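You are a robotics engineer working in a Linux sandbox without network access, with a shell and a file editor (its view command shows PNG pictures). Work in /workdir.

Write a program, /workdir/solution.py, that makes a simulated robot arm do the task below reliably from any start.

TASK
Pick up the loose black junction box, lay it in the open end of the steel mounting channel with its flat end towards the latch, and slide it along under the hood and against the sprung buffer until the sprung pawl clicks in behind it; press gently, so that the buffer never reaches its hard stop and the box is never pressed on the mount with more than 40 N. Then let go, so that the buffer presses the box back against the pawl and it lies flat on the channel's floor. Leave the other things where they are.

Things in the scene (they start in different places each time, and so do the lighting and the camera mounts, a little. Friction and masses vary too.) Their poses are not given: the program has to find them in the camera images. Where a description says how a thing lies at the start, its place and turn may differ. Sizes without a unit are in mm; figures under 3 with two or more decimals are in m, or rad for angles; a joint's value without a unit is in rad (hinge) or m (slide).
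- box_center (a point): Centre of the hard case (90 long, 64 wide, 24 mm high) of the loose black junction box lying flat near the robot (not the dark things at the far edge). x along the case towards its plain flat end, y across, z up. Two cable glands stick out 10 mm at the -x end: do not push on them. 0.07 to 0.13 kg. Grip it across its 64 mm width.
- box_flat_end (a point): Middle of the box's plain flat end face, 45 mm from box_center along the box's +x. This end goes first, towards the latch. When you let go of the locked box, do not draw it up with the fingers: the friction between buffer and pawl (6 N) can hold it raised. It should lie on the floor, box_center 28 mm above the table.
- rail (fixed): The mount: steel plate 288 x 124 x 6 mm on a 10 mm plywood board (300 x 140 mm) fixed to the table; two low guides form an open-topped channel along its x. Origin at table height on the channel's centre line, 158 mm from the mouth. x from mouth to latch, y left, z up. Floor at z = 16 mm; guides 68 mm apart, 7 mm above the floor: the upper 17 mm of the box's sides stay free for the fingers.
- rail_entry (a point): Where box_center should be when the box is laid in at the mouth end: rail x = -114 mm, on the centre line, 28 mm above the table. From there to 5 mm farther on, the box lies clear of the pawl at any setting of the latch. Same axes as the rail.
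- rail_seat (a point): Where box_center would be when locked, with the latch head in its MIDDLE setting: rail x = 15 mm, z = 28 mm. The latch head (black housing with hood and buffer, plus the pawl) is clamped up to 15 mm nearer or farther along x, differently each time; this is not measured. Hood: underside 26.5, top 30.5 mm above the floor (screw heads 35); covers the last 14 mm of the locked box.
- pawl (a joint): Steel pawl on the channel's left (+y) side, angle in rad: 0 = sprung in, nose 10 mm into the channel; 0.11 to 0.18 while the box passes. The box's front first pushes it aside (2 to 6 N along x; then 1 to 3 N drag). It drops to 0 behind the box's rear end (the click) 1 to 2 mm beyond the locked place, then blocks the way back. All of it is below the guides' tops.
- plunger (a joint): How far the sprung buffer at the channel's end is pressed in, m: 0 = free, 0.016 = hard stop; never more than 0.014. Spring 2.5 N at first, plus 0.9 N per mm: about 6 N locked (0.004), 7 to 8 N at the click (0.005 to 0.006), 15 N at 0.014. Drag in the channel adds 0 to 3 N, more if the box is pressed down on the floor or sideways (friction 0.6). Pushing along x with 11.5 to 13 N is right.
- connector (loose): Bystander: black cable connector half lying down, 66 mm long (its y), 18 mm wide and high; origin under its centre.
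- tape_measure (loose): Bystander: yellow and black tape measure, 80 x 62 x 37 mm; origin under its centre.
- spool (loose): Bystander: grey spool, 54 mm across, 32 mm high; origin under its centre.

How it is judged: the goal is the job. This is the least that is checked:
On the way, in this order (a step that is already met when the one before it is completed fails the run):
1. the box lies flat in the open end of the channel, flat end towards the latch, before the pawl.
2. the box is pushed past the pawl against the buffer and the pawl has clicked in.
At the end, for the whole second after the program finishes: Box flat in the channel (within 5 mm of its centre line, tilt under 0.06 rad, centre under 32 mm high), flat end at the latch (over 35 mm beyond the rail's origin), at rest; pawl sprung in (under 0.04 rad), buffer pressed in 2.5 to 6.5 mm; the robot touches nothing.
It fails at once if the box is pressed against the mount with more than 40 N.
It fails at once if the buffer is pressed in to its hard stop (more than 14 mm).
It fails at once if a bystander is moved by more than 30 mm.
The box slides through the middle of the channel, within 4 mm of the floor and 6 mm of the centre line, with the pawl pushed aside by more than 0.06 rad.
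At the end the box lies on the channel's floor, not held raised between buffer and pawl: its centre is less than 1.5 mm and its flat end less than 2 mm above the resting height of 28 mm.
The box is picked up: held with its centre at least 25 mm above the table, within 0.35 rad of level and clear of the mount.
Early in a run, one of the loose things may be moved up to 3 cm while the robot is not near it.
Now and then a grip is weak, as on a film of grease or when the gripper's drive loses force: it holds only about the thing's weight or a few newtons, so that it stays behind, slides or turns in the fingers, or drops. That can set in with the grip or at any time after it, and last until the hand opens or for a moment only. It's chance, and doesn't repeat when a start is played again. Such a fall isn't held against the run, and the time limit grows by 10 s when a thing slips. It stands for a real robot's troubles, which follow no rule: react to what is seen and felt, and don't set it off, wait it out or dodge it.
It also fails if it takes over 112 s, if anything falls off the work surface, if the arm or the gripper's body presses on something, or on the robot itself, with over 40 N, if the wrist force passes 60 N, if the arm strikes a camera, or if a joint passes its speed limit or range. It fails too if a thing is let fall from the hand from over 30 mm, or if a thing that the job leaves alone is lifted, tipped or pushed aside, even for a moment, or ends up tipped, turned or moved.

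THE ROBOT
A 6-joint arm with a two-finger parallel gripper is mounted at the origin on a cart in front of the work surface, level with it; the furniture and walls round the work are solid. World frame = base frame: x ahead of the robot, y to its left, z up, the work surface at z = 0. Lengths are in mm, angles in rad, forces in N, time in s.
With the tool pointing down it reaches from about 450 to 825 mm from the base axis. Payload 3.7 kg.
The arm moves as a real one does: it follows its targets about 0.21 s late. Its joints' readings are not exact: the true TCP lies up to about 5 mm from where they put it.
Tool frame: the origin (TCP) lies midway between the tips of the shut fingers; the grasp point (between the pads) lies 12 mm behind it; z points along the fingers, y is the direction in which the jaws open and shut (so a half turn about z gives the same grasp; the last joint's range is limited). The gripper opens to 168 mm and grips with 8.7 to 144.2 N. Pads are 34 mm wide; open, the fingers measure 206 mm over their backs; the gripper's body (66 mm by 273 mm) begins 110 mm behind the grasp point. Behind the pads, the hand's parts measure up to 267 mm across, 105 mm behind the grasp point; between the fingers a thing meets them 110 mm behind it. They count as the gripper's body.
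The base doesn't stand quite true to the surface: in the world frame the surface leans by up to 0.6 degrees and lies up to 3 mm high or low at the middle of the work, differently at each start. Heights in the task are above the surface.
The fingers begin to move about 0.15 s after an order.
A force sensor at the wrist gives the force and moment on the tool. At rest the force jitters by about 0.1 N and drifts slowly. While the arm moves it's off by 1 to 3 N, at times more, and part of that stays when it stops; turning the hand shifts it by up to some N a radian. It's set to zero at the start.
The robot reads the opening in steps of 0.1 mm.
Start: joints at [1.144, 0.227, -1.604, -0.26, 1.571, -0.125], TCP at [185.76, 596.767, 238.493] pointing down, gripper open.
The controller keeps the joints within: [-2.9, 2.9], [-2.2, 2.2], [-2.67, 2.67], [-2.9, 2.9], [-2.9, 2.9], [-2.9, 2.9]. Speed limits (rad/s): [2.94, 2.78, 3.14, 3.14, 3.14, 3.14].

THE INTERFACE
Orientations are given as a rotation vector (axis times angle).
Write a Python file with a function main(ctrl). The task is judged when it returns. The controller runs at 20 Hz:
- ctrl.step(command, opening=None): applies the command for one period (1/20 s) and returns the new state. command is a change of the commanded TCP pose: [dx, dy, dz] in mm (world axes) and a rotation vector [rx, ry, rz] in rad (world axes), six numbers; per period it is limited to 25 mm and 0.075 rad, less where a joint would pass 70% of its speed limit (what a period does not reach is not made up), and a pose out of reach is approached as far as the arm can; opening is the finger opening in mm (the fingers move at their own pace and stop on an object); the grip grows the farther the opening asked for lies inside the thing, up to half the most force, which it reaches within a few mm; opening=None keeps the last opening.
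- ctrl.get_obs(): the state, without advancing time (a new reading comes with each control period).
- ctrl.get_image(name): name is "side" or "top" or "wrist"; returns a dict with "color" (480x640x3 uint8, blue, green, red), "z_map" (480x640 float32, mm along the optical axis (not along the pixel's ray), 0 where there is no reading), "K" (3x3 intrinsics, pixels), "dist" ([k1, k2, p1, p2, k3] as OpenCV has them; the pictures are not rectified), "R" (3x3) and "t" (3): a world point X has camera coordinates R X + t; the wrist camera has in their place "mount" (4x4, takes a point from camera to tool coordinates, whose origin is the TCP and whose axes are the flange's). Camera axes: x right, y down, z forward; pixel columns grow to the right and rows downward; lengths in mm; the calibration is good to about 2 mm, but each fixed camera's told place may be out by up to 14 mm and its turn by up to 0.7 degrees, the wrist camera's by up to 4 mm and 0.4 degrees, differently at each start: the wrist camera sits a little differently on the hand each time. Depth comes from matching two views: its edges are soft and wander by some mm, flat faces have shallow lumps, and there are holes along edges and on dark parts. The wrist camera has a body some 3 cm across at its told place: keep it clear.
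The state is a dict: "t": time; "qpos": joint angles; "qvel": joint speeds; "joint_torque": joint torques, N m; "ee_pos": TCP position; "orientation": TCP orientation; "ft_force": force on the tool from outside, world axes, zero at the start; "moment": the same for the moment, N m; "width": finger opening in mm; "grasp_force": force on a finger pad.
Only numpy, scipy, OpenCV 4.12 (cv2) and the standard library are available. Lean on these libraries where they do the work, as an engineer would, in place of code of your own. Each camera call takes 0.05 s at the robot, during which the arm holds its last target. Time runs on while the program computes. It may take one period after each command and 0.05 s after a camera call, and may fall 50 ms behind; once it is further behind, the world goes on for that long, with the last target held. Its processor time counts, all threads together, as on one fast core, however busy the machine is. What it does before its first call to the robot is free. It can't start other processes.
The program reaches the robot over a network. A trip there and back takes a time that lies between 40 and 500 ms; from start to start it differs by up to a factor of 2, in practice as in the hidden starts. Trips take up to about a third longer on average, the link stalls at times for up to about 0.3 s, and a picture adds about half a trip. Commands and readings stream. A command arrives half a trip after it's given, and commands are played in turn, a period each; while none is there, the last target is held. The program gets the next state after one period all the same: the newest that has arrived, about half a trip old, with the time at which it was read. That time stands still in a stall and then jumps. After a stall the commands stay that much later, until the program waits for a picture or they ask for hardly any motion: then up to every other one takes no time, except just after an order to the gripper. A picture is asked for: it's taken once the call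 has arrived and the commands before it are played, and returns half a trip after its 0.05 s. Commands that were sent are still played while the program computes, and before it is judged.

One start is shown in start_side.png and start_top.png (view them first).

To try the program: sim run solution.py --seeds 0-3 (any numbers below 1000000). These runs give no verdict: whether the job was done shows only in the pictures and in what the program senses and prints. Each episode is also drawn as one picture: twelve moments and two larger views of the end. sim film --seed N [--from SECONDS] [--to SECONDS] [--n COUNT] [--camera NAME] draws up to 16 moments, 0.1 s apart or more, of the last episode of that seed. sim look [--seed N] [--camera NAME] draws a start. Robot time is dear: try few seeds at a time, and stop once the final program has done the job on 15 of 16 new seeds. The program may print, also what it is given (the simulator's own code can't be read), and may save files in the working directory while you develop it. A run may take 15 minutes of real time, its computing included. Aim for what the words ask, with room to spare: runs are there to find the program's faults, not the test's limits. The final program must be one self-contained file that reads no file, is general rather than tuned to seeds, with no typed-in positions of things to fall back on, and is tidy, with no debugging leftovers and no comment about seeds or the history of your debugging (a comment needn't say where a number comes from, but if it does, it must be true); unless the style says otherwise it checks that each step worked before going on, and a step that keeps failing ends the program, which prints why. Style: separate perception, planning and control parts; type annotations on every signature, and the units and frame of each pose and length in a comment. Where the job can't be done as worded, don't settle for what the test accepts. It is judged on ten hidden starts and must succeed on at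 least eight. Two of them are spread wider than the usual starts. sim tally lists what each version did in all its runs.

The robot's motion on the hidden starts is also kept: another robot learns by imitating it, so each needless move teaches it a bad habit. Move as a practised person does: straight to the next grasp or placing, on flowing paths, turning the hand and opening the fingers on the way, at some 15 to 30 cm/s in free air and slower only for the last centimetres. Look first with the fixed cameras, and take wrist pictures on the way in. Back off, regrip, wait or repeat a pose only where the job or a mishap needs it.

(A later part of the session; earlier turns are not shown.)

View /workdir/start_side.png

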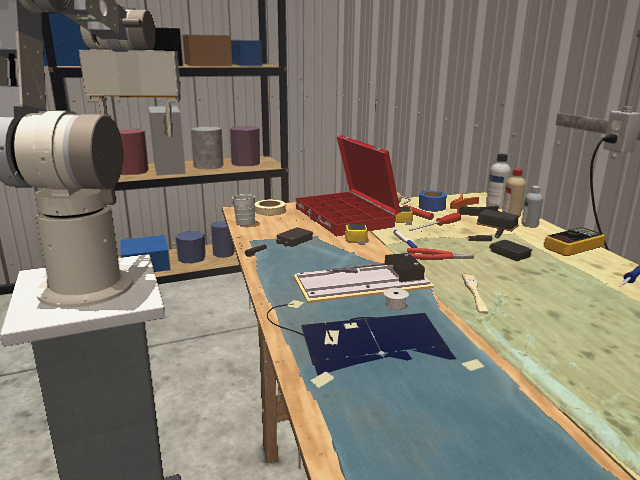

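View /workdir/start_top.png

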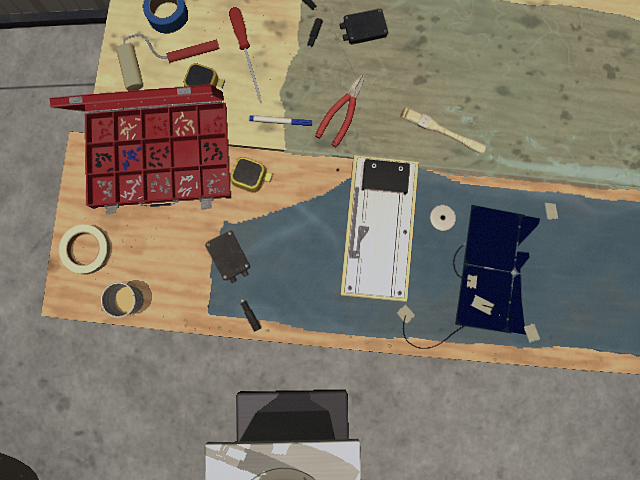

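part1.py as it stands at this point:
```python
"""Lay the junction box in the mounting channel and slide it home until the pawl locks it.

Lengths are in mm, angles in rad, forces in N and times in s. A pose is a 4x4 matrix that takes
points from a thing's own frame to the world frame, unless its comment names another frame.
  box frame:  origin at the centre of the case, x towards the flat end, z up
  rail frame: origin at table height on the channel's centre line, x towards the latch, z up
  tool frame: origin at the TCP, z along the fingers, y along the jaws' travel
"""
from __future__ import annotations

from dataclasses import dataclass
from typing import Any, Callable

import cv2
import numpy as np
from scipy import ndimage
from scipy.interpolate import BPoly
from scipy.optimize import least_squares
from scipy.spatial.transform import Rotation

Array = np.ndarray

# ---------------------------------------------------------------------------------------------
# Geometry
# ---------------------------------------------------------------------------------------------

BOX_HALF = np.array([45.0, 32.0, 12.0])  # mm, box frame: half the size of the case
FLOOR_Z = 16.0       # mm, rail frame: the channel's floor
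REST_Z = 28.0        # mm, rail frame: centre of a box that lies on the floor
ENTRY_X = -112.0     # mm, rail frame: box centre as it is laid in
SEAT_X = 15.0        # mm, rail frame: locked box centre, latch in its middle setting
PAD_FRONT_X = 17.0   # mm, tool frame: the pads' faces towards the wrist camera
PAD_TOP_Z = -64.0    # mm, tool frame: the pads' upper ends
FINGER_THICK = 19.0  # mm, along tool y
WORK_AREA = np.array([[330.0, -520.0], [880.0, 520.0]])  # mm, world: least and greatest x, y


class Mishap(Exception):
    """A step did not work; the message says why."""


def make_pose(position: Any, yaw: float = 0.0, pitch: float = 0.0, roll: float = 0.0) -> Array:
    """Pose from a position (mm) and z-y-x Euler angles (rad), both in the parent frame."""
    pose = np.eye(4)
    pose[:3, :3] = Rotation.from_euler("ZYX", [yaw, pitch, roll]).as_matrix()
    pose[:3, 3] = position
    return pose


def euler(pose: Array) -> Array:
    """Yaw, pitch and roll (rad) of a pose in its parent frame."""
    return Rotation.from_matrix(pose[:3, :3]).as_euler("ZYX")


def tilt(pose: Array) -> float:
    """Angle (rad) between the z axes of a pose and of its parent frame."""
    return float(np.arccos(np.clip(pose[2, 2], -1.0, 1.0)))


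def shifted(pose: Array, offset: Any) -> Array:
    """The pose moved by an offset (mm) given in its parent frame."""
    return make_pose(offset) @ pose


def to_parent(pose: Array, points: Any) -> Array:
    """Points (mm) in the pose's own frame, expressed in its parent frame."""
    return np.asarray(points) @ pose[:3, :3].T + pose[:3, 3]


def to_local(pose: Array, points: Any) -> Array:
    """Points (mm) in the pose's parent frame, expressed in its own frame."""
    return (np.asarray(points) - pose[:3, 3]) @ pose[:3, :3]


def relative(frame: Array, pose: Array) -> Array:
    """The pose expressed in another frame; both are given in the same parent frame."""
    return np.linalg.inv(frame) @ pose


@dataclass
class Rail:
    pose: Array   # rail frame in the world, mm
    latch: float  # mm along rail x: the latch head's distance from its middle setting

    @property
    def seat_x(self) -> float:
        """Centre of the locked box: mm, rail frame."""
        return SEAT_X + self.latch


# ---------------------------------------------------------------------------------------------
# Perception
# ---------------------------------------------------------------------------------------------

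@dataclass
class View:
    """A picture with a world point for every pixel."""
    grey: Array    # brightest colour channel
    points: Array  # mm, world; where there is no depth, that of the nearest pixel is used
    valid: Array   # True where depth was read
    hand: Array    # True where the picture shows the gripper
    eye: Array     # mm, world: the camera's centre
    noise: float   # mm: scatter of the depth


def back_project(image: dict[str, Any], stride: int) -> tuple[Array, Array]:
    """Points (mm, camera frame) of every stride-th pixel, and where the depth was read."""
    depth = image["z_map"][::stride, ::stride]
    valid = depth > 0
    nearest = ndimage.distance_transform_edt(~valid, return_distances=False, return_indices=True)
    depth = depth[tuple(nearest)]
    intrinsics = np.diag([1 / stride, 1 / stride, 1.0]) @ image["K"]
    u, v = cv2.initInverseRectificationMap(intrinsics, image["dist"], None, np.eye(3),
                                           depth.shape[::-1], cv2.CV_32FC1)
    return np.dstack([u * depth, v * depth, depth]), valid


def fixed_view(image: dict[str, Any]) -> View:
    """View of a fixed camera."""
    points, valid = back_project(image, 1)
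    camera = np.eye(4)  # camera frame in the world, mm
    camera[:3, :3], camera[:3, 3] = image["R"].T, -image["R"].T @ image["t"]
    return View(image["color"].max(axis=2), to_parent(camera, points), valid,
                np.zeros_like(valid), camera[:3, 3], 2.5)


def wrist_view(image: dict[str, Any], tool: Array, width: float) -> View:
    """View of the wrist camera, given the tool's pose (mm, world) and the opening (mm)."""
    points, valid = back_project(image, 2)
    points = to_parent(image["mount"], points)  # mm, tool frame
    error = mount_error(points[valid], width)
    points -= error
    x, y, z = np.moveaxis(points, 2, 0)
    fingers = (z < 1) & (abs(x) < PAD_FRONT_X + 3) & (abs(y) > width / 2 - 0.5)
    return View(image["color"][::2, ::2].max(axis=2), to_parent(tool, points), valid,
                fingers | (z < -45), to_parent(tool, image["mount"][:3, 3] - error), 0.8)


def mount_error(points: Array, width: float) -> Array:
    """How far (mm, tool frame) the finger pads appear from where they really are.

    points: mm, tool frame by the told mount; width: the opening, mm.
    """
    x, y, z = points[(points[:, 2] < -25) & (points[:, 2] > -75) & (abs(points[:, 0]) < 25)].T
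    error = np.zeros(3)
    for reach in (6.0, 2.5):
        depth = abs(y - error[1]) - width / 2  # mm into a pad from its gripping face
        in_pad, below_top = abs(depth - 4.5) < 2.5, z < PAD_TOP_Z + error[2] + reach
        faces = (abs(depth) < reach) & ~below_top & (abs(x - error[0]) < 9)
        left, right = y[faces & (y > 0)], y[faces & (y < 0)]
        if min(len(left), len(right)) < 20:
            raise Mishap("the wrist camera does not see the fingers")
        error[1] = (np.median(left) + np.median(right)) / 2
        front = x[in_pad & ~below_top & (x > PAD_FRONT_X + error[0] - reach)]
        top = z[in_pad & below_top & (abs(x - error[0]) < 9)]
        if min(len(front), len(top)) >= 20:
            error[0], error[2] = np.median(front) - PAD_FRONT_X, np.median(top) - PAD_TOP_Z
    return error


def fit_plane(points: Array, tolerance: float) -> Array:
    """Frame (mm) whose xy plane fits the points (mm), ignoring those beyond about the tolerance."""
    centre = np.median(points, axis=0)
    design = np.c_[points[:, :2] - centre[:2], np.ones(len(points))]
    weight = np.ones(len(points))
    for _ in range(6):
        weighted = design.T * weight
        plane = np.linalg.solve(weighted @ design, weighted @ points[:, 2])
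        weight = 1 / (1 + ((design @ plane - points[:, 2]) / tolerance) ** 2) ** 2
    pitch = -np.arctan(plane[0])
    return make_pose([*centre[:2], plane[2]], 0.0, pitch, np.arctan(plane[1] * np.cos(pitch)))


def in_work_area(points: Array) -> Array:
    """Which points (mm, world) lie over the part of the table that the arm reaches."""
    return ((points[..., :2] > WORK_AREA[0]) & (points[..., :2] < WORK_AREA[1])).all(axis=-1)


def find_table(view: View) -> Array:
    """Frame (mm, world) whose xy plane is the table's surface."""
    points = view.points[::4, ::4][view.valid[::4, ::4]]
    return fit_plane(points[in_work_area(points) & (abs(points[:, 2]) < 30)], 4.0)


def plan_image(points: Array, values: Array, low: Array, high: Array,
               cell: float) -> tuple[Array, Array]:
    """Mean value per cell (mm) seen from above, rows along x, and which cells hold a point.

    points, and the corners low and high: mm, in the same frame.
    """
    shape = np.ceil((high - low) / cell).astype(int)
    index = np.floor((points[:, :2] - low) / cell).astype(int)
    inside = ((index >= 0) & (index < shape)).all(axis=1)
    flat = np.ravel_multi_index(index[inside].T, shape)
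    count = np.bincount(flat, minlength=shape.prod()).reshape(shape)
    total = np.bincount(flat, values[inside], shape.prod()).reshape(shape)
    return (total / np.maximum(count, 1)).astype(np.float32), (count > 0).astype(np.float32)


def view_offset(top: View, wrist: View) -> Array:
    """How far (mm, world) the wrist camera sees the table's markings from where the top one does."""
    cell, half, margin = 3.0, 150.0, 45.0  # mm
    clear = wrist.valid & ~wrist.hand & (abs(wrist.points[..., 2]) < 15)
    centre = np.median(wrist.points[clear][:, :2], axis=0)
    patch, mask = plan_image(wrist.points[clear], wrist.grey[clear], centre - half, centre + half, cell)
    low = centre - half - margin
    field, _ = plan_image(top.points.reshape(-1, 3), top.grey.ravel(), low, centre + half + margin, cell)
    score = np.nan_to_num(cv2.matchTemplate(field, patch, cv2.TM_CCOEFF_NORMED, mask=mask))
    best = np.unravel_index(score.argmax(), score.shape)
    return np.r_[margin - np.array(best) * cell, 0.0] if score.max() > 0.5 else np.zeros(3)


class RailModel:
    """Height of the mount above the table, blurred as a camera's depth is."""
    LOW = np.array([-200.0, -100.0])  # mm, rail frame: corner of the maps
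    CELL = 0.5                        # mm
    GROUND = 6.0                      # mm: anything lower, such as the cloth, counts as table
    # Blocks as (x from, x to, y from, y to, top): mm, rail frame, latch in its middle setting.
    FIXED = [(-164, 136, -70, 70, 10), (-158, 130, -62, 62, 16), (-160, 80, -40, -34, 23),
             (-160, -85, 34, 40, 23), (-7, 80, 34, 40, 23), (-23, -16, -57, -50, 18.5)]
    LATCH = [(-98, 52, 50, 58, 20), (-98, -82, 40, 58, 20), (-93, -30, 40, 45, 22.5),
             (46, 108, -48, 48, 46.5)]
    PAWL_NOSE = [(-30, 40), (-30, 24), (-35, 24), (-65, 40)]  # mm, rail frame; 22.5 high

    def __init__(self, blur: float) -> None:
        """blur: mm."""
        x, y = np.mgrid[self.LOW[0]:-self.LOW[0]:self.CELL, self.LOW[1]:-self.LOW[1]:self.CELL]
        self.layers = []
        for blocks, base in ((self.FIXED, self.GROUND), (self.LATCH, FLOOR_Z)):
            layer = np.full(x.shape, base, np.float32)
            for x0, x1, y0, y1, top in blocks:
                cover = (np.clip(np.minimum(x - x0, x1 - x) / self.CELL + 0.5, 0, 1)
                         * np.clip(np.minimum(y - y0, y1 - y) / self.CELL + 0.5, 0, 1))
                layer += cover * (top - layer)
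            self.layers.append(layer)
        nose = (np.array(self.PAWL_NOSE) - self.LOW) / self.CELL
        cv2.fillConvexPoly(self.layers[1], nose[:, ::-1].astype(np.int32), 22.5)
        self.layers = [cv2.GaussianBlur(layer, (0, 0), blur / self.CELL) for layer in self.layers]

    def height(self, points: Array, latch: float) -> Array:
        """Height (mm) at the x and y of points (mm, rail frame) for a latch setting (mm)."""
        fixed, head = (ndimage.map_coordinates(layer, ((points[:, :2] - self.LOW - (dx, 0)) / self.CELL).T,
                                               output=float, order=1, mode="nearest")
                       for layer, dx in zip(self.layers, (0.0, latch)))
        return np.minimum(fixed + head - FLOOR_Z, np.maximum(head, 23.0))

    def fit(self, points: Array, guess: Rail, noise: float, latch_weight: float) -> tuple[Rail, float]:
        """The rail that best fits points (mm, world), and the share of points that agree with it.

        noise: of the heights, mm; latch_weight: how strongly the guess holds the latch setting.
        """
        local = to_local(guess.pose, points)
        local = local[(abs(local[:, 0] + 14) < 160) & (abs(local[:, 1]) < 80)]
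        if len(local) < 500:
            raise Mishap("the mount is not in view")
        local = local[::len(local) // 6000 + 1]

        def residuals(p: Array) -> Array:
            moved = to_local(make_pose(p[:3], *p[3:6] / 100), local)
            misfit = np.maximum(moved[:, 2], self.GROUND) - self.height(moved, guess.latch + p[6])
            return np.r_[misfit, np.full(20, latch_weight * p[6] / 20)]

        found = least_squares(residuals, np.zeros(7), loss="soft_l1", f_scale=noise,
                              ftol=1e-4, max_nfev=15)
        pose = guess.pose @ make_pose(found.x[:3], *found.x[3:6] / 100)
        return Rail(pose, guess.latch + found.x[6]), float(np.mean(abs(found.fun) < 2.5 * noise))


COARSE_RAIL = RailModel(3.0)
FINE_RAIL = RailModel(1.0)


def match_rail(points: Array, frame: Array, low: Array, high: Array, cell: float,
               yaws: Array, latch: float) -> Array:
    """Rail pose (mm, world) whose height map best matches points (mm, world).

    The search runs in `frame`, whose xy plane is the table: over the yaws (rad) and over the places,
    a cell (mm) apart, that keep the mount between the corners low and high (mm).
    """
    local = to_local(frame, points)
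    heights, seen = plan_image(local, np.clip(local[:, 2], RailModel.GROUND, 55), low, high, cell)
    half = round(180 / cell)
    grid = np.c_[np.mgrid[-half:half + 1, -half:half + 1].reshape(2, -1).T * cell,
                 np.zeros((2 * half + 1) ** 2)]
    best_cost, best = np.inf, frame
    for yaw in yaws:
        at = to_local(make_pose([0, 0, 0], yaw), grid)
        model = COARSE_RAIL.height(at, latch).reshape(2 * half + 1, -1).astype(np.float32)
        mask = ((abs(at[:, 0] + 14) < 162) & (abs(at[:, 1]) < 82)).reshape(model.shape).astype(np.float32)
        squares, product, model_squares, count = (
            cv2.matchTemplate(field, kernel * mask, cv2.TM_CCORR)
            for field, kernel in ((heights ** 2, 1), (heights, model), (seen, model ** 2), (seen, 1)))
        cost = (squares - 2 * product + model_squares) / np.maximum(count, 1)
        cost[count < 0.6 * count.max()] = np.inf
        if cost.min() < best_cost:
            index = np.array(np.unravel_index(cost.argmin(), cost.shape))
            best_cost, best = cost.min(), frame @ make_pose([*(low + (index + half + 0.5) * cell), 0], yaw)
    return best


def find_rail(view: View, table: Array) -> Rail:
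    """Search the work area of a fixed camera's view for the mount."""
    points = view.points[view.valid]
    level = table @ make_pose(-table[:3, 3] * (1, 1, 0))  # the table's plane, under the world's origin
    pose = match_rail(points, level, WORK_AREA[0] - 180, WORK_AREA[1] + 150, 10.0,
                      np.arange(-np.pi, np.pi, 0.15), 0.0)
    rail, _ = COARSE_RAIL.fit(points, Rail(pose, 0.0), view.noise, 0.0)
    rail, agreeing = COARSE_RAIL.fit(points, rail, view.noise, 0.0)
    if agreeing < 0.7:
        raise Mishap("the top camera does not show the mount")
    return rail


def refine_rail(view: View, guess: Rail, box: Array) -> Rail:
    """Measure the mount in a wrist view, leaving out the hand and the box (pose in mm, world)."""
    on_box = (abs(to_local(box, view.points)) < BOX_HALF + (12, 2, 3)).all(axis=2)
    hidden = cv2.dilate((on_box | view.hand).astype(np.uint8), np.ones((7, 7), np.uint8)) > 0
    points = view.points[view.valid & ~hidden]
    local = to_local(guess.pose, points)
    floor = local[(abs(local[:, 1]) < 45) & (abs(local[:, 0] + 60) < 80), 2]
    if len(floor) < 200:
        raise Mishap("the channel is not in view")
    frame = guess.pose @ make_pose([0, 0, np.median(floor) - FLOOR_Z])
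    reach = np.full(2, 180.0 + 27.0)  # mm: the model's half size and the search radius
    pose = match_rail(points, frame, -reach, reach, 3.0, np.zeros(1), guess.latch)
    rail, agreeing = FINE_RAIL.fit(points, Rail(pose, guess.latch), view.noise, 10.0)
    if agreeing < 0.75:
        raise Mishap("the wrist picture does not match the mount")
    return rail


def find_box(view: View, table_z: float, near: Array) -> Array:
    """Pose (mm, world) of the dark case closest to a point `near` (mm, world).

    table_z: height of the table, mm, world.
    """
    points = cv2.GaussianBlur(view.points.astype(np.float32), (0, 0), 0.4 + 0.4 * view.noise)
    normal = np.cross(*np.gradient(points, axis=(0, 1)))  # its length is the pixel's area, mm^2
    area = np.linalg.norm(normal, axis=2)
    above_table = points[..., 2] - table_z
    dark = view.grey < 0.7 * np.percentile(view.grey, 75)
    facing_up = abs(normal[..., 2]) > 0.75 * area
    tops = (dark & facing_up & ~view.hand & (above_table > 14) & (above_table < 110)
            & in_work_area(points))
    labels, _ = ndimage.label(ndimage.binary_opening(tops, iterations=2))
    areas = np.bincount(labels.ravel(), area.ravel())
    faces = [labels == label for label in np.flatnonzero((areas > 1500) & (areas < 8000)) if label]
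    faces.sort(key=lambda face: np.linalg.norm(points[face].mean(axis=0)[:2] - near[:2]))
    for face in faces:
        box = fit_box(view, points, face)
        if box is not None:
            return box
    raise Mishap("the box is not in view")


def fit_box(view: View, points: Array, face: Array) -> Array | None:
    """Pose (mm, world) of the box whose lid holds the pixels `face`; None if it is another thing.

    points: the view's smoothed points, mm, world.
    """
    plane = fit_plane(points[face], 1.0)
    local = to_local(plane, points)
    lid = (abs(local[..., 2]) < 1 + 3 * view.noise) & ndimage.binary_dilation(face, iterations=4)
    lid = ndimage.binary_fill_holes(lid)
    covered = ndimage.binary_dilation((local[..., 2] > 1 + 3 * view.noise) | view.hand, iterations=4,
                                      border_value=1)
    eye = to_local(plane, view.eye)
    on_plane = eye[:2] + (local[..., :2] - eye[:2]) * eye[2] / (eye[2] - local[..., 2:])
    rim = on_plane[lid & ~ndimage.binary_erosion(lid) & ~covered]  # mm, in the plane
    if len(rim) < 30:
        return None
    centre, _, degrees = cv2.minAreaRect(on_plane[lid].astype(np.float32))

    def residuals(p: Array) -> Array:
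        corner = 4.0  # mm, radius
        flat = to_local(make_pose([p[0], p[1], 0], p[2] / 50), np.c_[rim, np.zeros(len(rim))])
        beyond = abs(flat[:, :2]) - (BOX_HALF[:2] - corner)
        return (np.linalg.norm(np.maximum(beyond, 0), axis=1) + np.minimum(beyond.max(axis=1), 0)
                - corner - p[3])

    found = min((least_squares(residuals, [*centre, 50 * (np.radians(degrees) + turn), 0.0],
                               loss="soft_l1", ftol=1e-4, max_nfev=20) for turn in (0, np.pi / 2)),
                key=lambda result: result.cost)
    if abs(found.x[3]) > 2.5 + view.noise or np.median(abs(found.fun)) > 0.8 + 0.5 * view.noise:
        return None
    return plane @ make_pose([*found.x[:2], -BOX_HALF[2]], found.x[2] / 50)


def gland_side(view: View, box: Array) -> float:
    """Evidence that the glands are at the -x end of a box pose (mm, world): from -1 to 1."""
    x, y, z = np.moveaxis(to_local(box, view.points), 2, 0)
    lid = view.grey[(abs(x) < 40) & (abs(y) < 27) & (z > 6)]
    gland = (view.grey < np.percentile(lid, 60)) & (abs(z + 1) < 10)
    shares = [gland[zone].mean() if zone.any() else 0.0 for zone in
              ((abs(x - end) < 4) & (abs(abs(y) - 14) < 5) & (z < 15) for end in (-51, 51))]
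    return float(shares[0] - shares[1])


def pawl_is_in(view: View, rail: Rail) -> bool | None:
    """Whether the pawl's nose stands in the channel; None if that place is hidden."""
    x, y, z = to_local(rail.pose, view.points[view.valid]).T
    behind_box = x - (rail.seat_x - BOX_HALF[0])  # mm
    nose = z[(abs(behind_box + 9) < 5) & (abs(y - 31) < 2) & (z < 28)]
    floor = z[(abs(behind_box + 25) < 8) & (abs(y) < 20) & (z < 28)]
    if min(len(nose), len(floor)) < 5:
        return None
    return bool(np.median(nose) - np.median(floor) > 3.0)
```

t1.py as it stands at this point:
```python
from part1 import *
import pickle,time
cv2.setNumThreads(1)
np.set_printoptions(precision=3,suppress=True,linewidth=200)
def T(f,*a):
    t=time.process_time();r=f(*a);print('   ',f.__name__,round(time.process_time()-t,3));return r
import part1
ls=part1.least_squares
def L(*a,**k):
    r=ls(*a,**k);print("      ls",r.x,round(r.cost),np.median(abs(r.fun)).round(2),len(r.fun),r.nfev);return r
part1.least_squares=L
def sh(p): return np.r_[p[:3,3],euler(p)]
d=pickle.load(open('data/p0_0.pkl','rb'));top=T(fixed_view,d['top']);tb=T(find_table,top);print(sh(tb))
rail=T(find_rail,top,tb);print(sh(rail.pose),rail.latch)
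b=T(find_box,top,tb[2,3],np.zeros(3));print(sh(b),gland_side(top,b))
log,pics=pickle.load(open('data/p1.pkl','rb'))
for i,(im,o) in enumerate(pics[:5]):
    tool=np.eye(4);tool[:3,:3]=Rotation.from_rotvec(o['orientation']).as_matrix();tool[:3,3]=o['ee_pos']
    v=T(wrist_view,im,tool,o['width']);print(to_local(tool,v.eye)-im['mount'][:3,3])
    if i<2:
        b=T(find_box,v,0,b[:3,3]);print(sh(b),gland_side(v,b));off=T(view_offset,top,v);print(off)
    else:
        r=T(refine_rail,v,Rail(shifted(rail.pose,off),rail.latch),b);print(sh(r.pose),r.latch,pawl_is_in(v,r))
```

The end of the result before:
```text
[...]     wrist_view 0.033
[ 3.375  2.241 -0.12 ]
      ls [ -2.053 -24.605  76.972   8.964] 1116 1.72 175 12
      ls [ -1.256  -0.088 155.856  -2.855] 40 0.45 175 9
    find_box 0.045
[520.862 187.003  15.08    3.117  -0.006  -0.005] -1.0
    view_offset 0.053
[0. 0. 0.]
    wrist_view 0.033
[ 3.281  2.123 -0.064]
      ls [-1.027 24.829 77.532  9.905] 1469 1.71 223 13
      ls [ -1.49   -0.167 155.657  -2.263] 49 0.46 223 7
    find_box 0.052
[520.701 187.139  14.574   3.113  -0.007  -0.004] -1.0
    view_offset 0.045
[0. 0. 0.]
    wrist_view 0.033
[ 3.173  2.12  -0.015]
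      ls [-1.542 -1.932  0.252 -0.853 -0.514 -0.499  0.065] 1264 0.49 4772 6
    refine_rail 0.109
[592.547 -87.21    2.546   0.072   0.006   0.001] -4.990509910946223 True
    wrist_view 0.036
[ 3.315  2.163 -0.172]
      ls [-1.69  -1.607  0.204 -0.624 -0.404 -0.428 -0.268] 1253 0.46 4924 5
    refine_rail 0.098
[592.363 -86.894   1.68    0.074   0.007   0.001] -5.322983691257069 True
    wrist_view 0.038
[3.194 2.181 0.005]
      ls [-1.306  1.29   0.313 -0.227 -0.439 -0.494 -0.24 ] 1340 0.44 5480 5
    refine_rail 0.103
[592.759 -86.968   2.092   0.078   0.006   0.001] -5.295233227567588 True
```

```bash
cd /workdir; python3 - <<'E'
s=open('part1.py').read()
s=s.replace('''    grey: Array    # brightest colour channel
''','''    colour: Array  # blue, green, red
''')
s=s.replace('''    noise: float   # mm: scatter of the depth
''','''    noise: float   # mm: scatter of the depth

    @cached_property
    def grey(self) -> Array:
        return np.maximum.reduce(cv2.split(self.colour))

    @cached_property
    def redness(self) -> Array:
        """Red against blue, which shadows hardly change."""
        blue, _, red = cv2.split(self.colour.astype(np.float32))
        return (red - blue) / (red + blue + 20)

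    def crop(self, window: tuple[slice, slice]) -> View:
        return View(self.colour[window], self.points[window], self.valid[window], self.hand[window],
                    self.eye, self.noise)
''')
s=s.replace("from typing","from functools import cached_property\nfrom typing")
s=s.replace('image["color"].max(axis=2)','image["color"]').replace('image["color"][::2, ::2].max(axis=2)','image["color"][::2, ::2]')
s=s.replace("wrist.grey[clear]","wrist.redness[clear]").replace("top.grey.ravel()","top.redness.ravel()")
a=s.index("def find_box");b=s.index("def fit_box")
s=s[:a]+'''def find_box(view: View, table_z: float, near: Array) -> Array:
    """Pose (mm, world) of the dark case closest to a point `near` (mm, world), flat end ahead.

    table_z: height of the table, mm, world.
    """
    points = cv2.GaussianBlur(view.points.astype(np.float32), (0, 0), 0.4 + 0.4 * view.noise)
    normal = np.cross(*np.gradient(points, axis=(0, 1)))  # its length is the pixel's area, mm^2
    area = np.linalg.norm(normal, axis=2)
    above_table = points[..., 2] - table_z
    dark = view.grey < 0.7 * np.percentile(view.grey[::4, ::4], 75)
    facing_up = abs(normal[..., 2]) > 0.75 * area
    tops = (dark & facing_up & ~view.hand & (above_table > 14) & (above_table < 110)
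            & in_work_area(points))
    labels, _ = ndimage.label(ndimage.binary_opening(tops, iterations=2))
    areas = np.bincount(labels.ravel(), area.ravel())
    boxes = []
    for label, bounds in enumerate(ndimage.find_objects(labels), start=1):
        if 1500 < areas[label] < 8000:
            window = tuple(slice(max(b.start - 20, 0), b.stop + 20) for b in bounds)
            box = fit_box(view.crop(window), points[window], labels[window] == label)
            if box is not None:
                boxes.append(box)
    if not boxes:
        raise Mishap("the box is not in view")
    return min(boxes, key=lambda pose: np.linalg.norm(pose[:2, 3] - near[:2]))


'''+s[b:]
s=s.replace(", flat end ahead.",".")
open('part1.py','w').write(s)
E
sed -i 's/^part1.least_squares=L//' t1.py;OMP_NUM_THREADS=1 python3 t1.py
```

```text
    fixed_view 0.184
    find_table 0.004
[600.821 -48.2    -5.317   0.      0.01    0.007]
    find_rail 0.277
[581.78  -66.511  -8.408   0.08    0.011   0.006] -5.05535785936876
    find_box 0.095
[505.52  204.197   6.844   3.073  -0.018  -0.025] -0.5405405405405406
    wrist_view 0.028
[ 3.375  2.241 -0.12 ]
    find_box 0.035
[520.862 187.003  15.08    3.117  -0.006  -0.005] -1.0
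    view_offset 0.076
[ 12. -18.   0.]
    wrist_view 0.029
[ 3.281  2.123 -0.064]
    find_box 0.034
[520.701 187.139  14.574   3.113  -0.007  -0.004] -1.0
    view_offset 0.045
[ 12. -18.   0.]
    wrist_view 0.03
[ 3.173  2.12  -0.015]
    refine_rail 0.077
[592.539 -87.112   2.528   0.072   0.006   0.001] -5.06912197053048 True
    wrist_view 0.028
[ 3.315  2.163 -0.172]
    refine_rail 0.076
[592.295 -86.915   1.637   0.074   0.007   0.001] -5.394407937273244 True
    wrist_view 0.028
[3.194 2.181 0.005]
    refine_rail 0.089
[592.733 -87.114   2.21    0.076   0.005   0.001] -5.39168513093609 True
```

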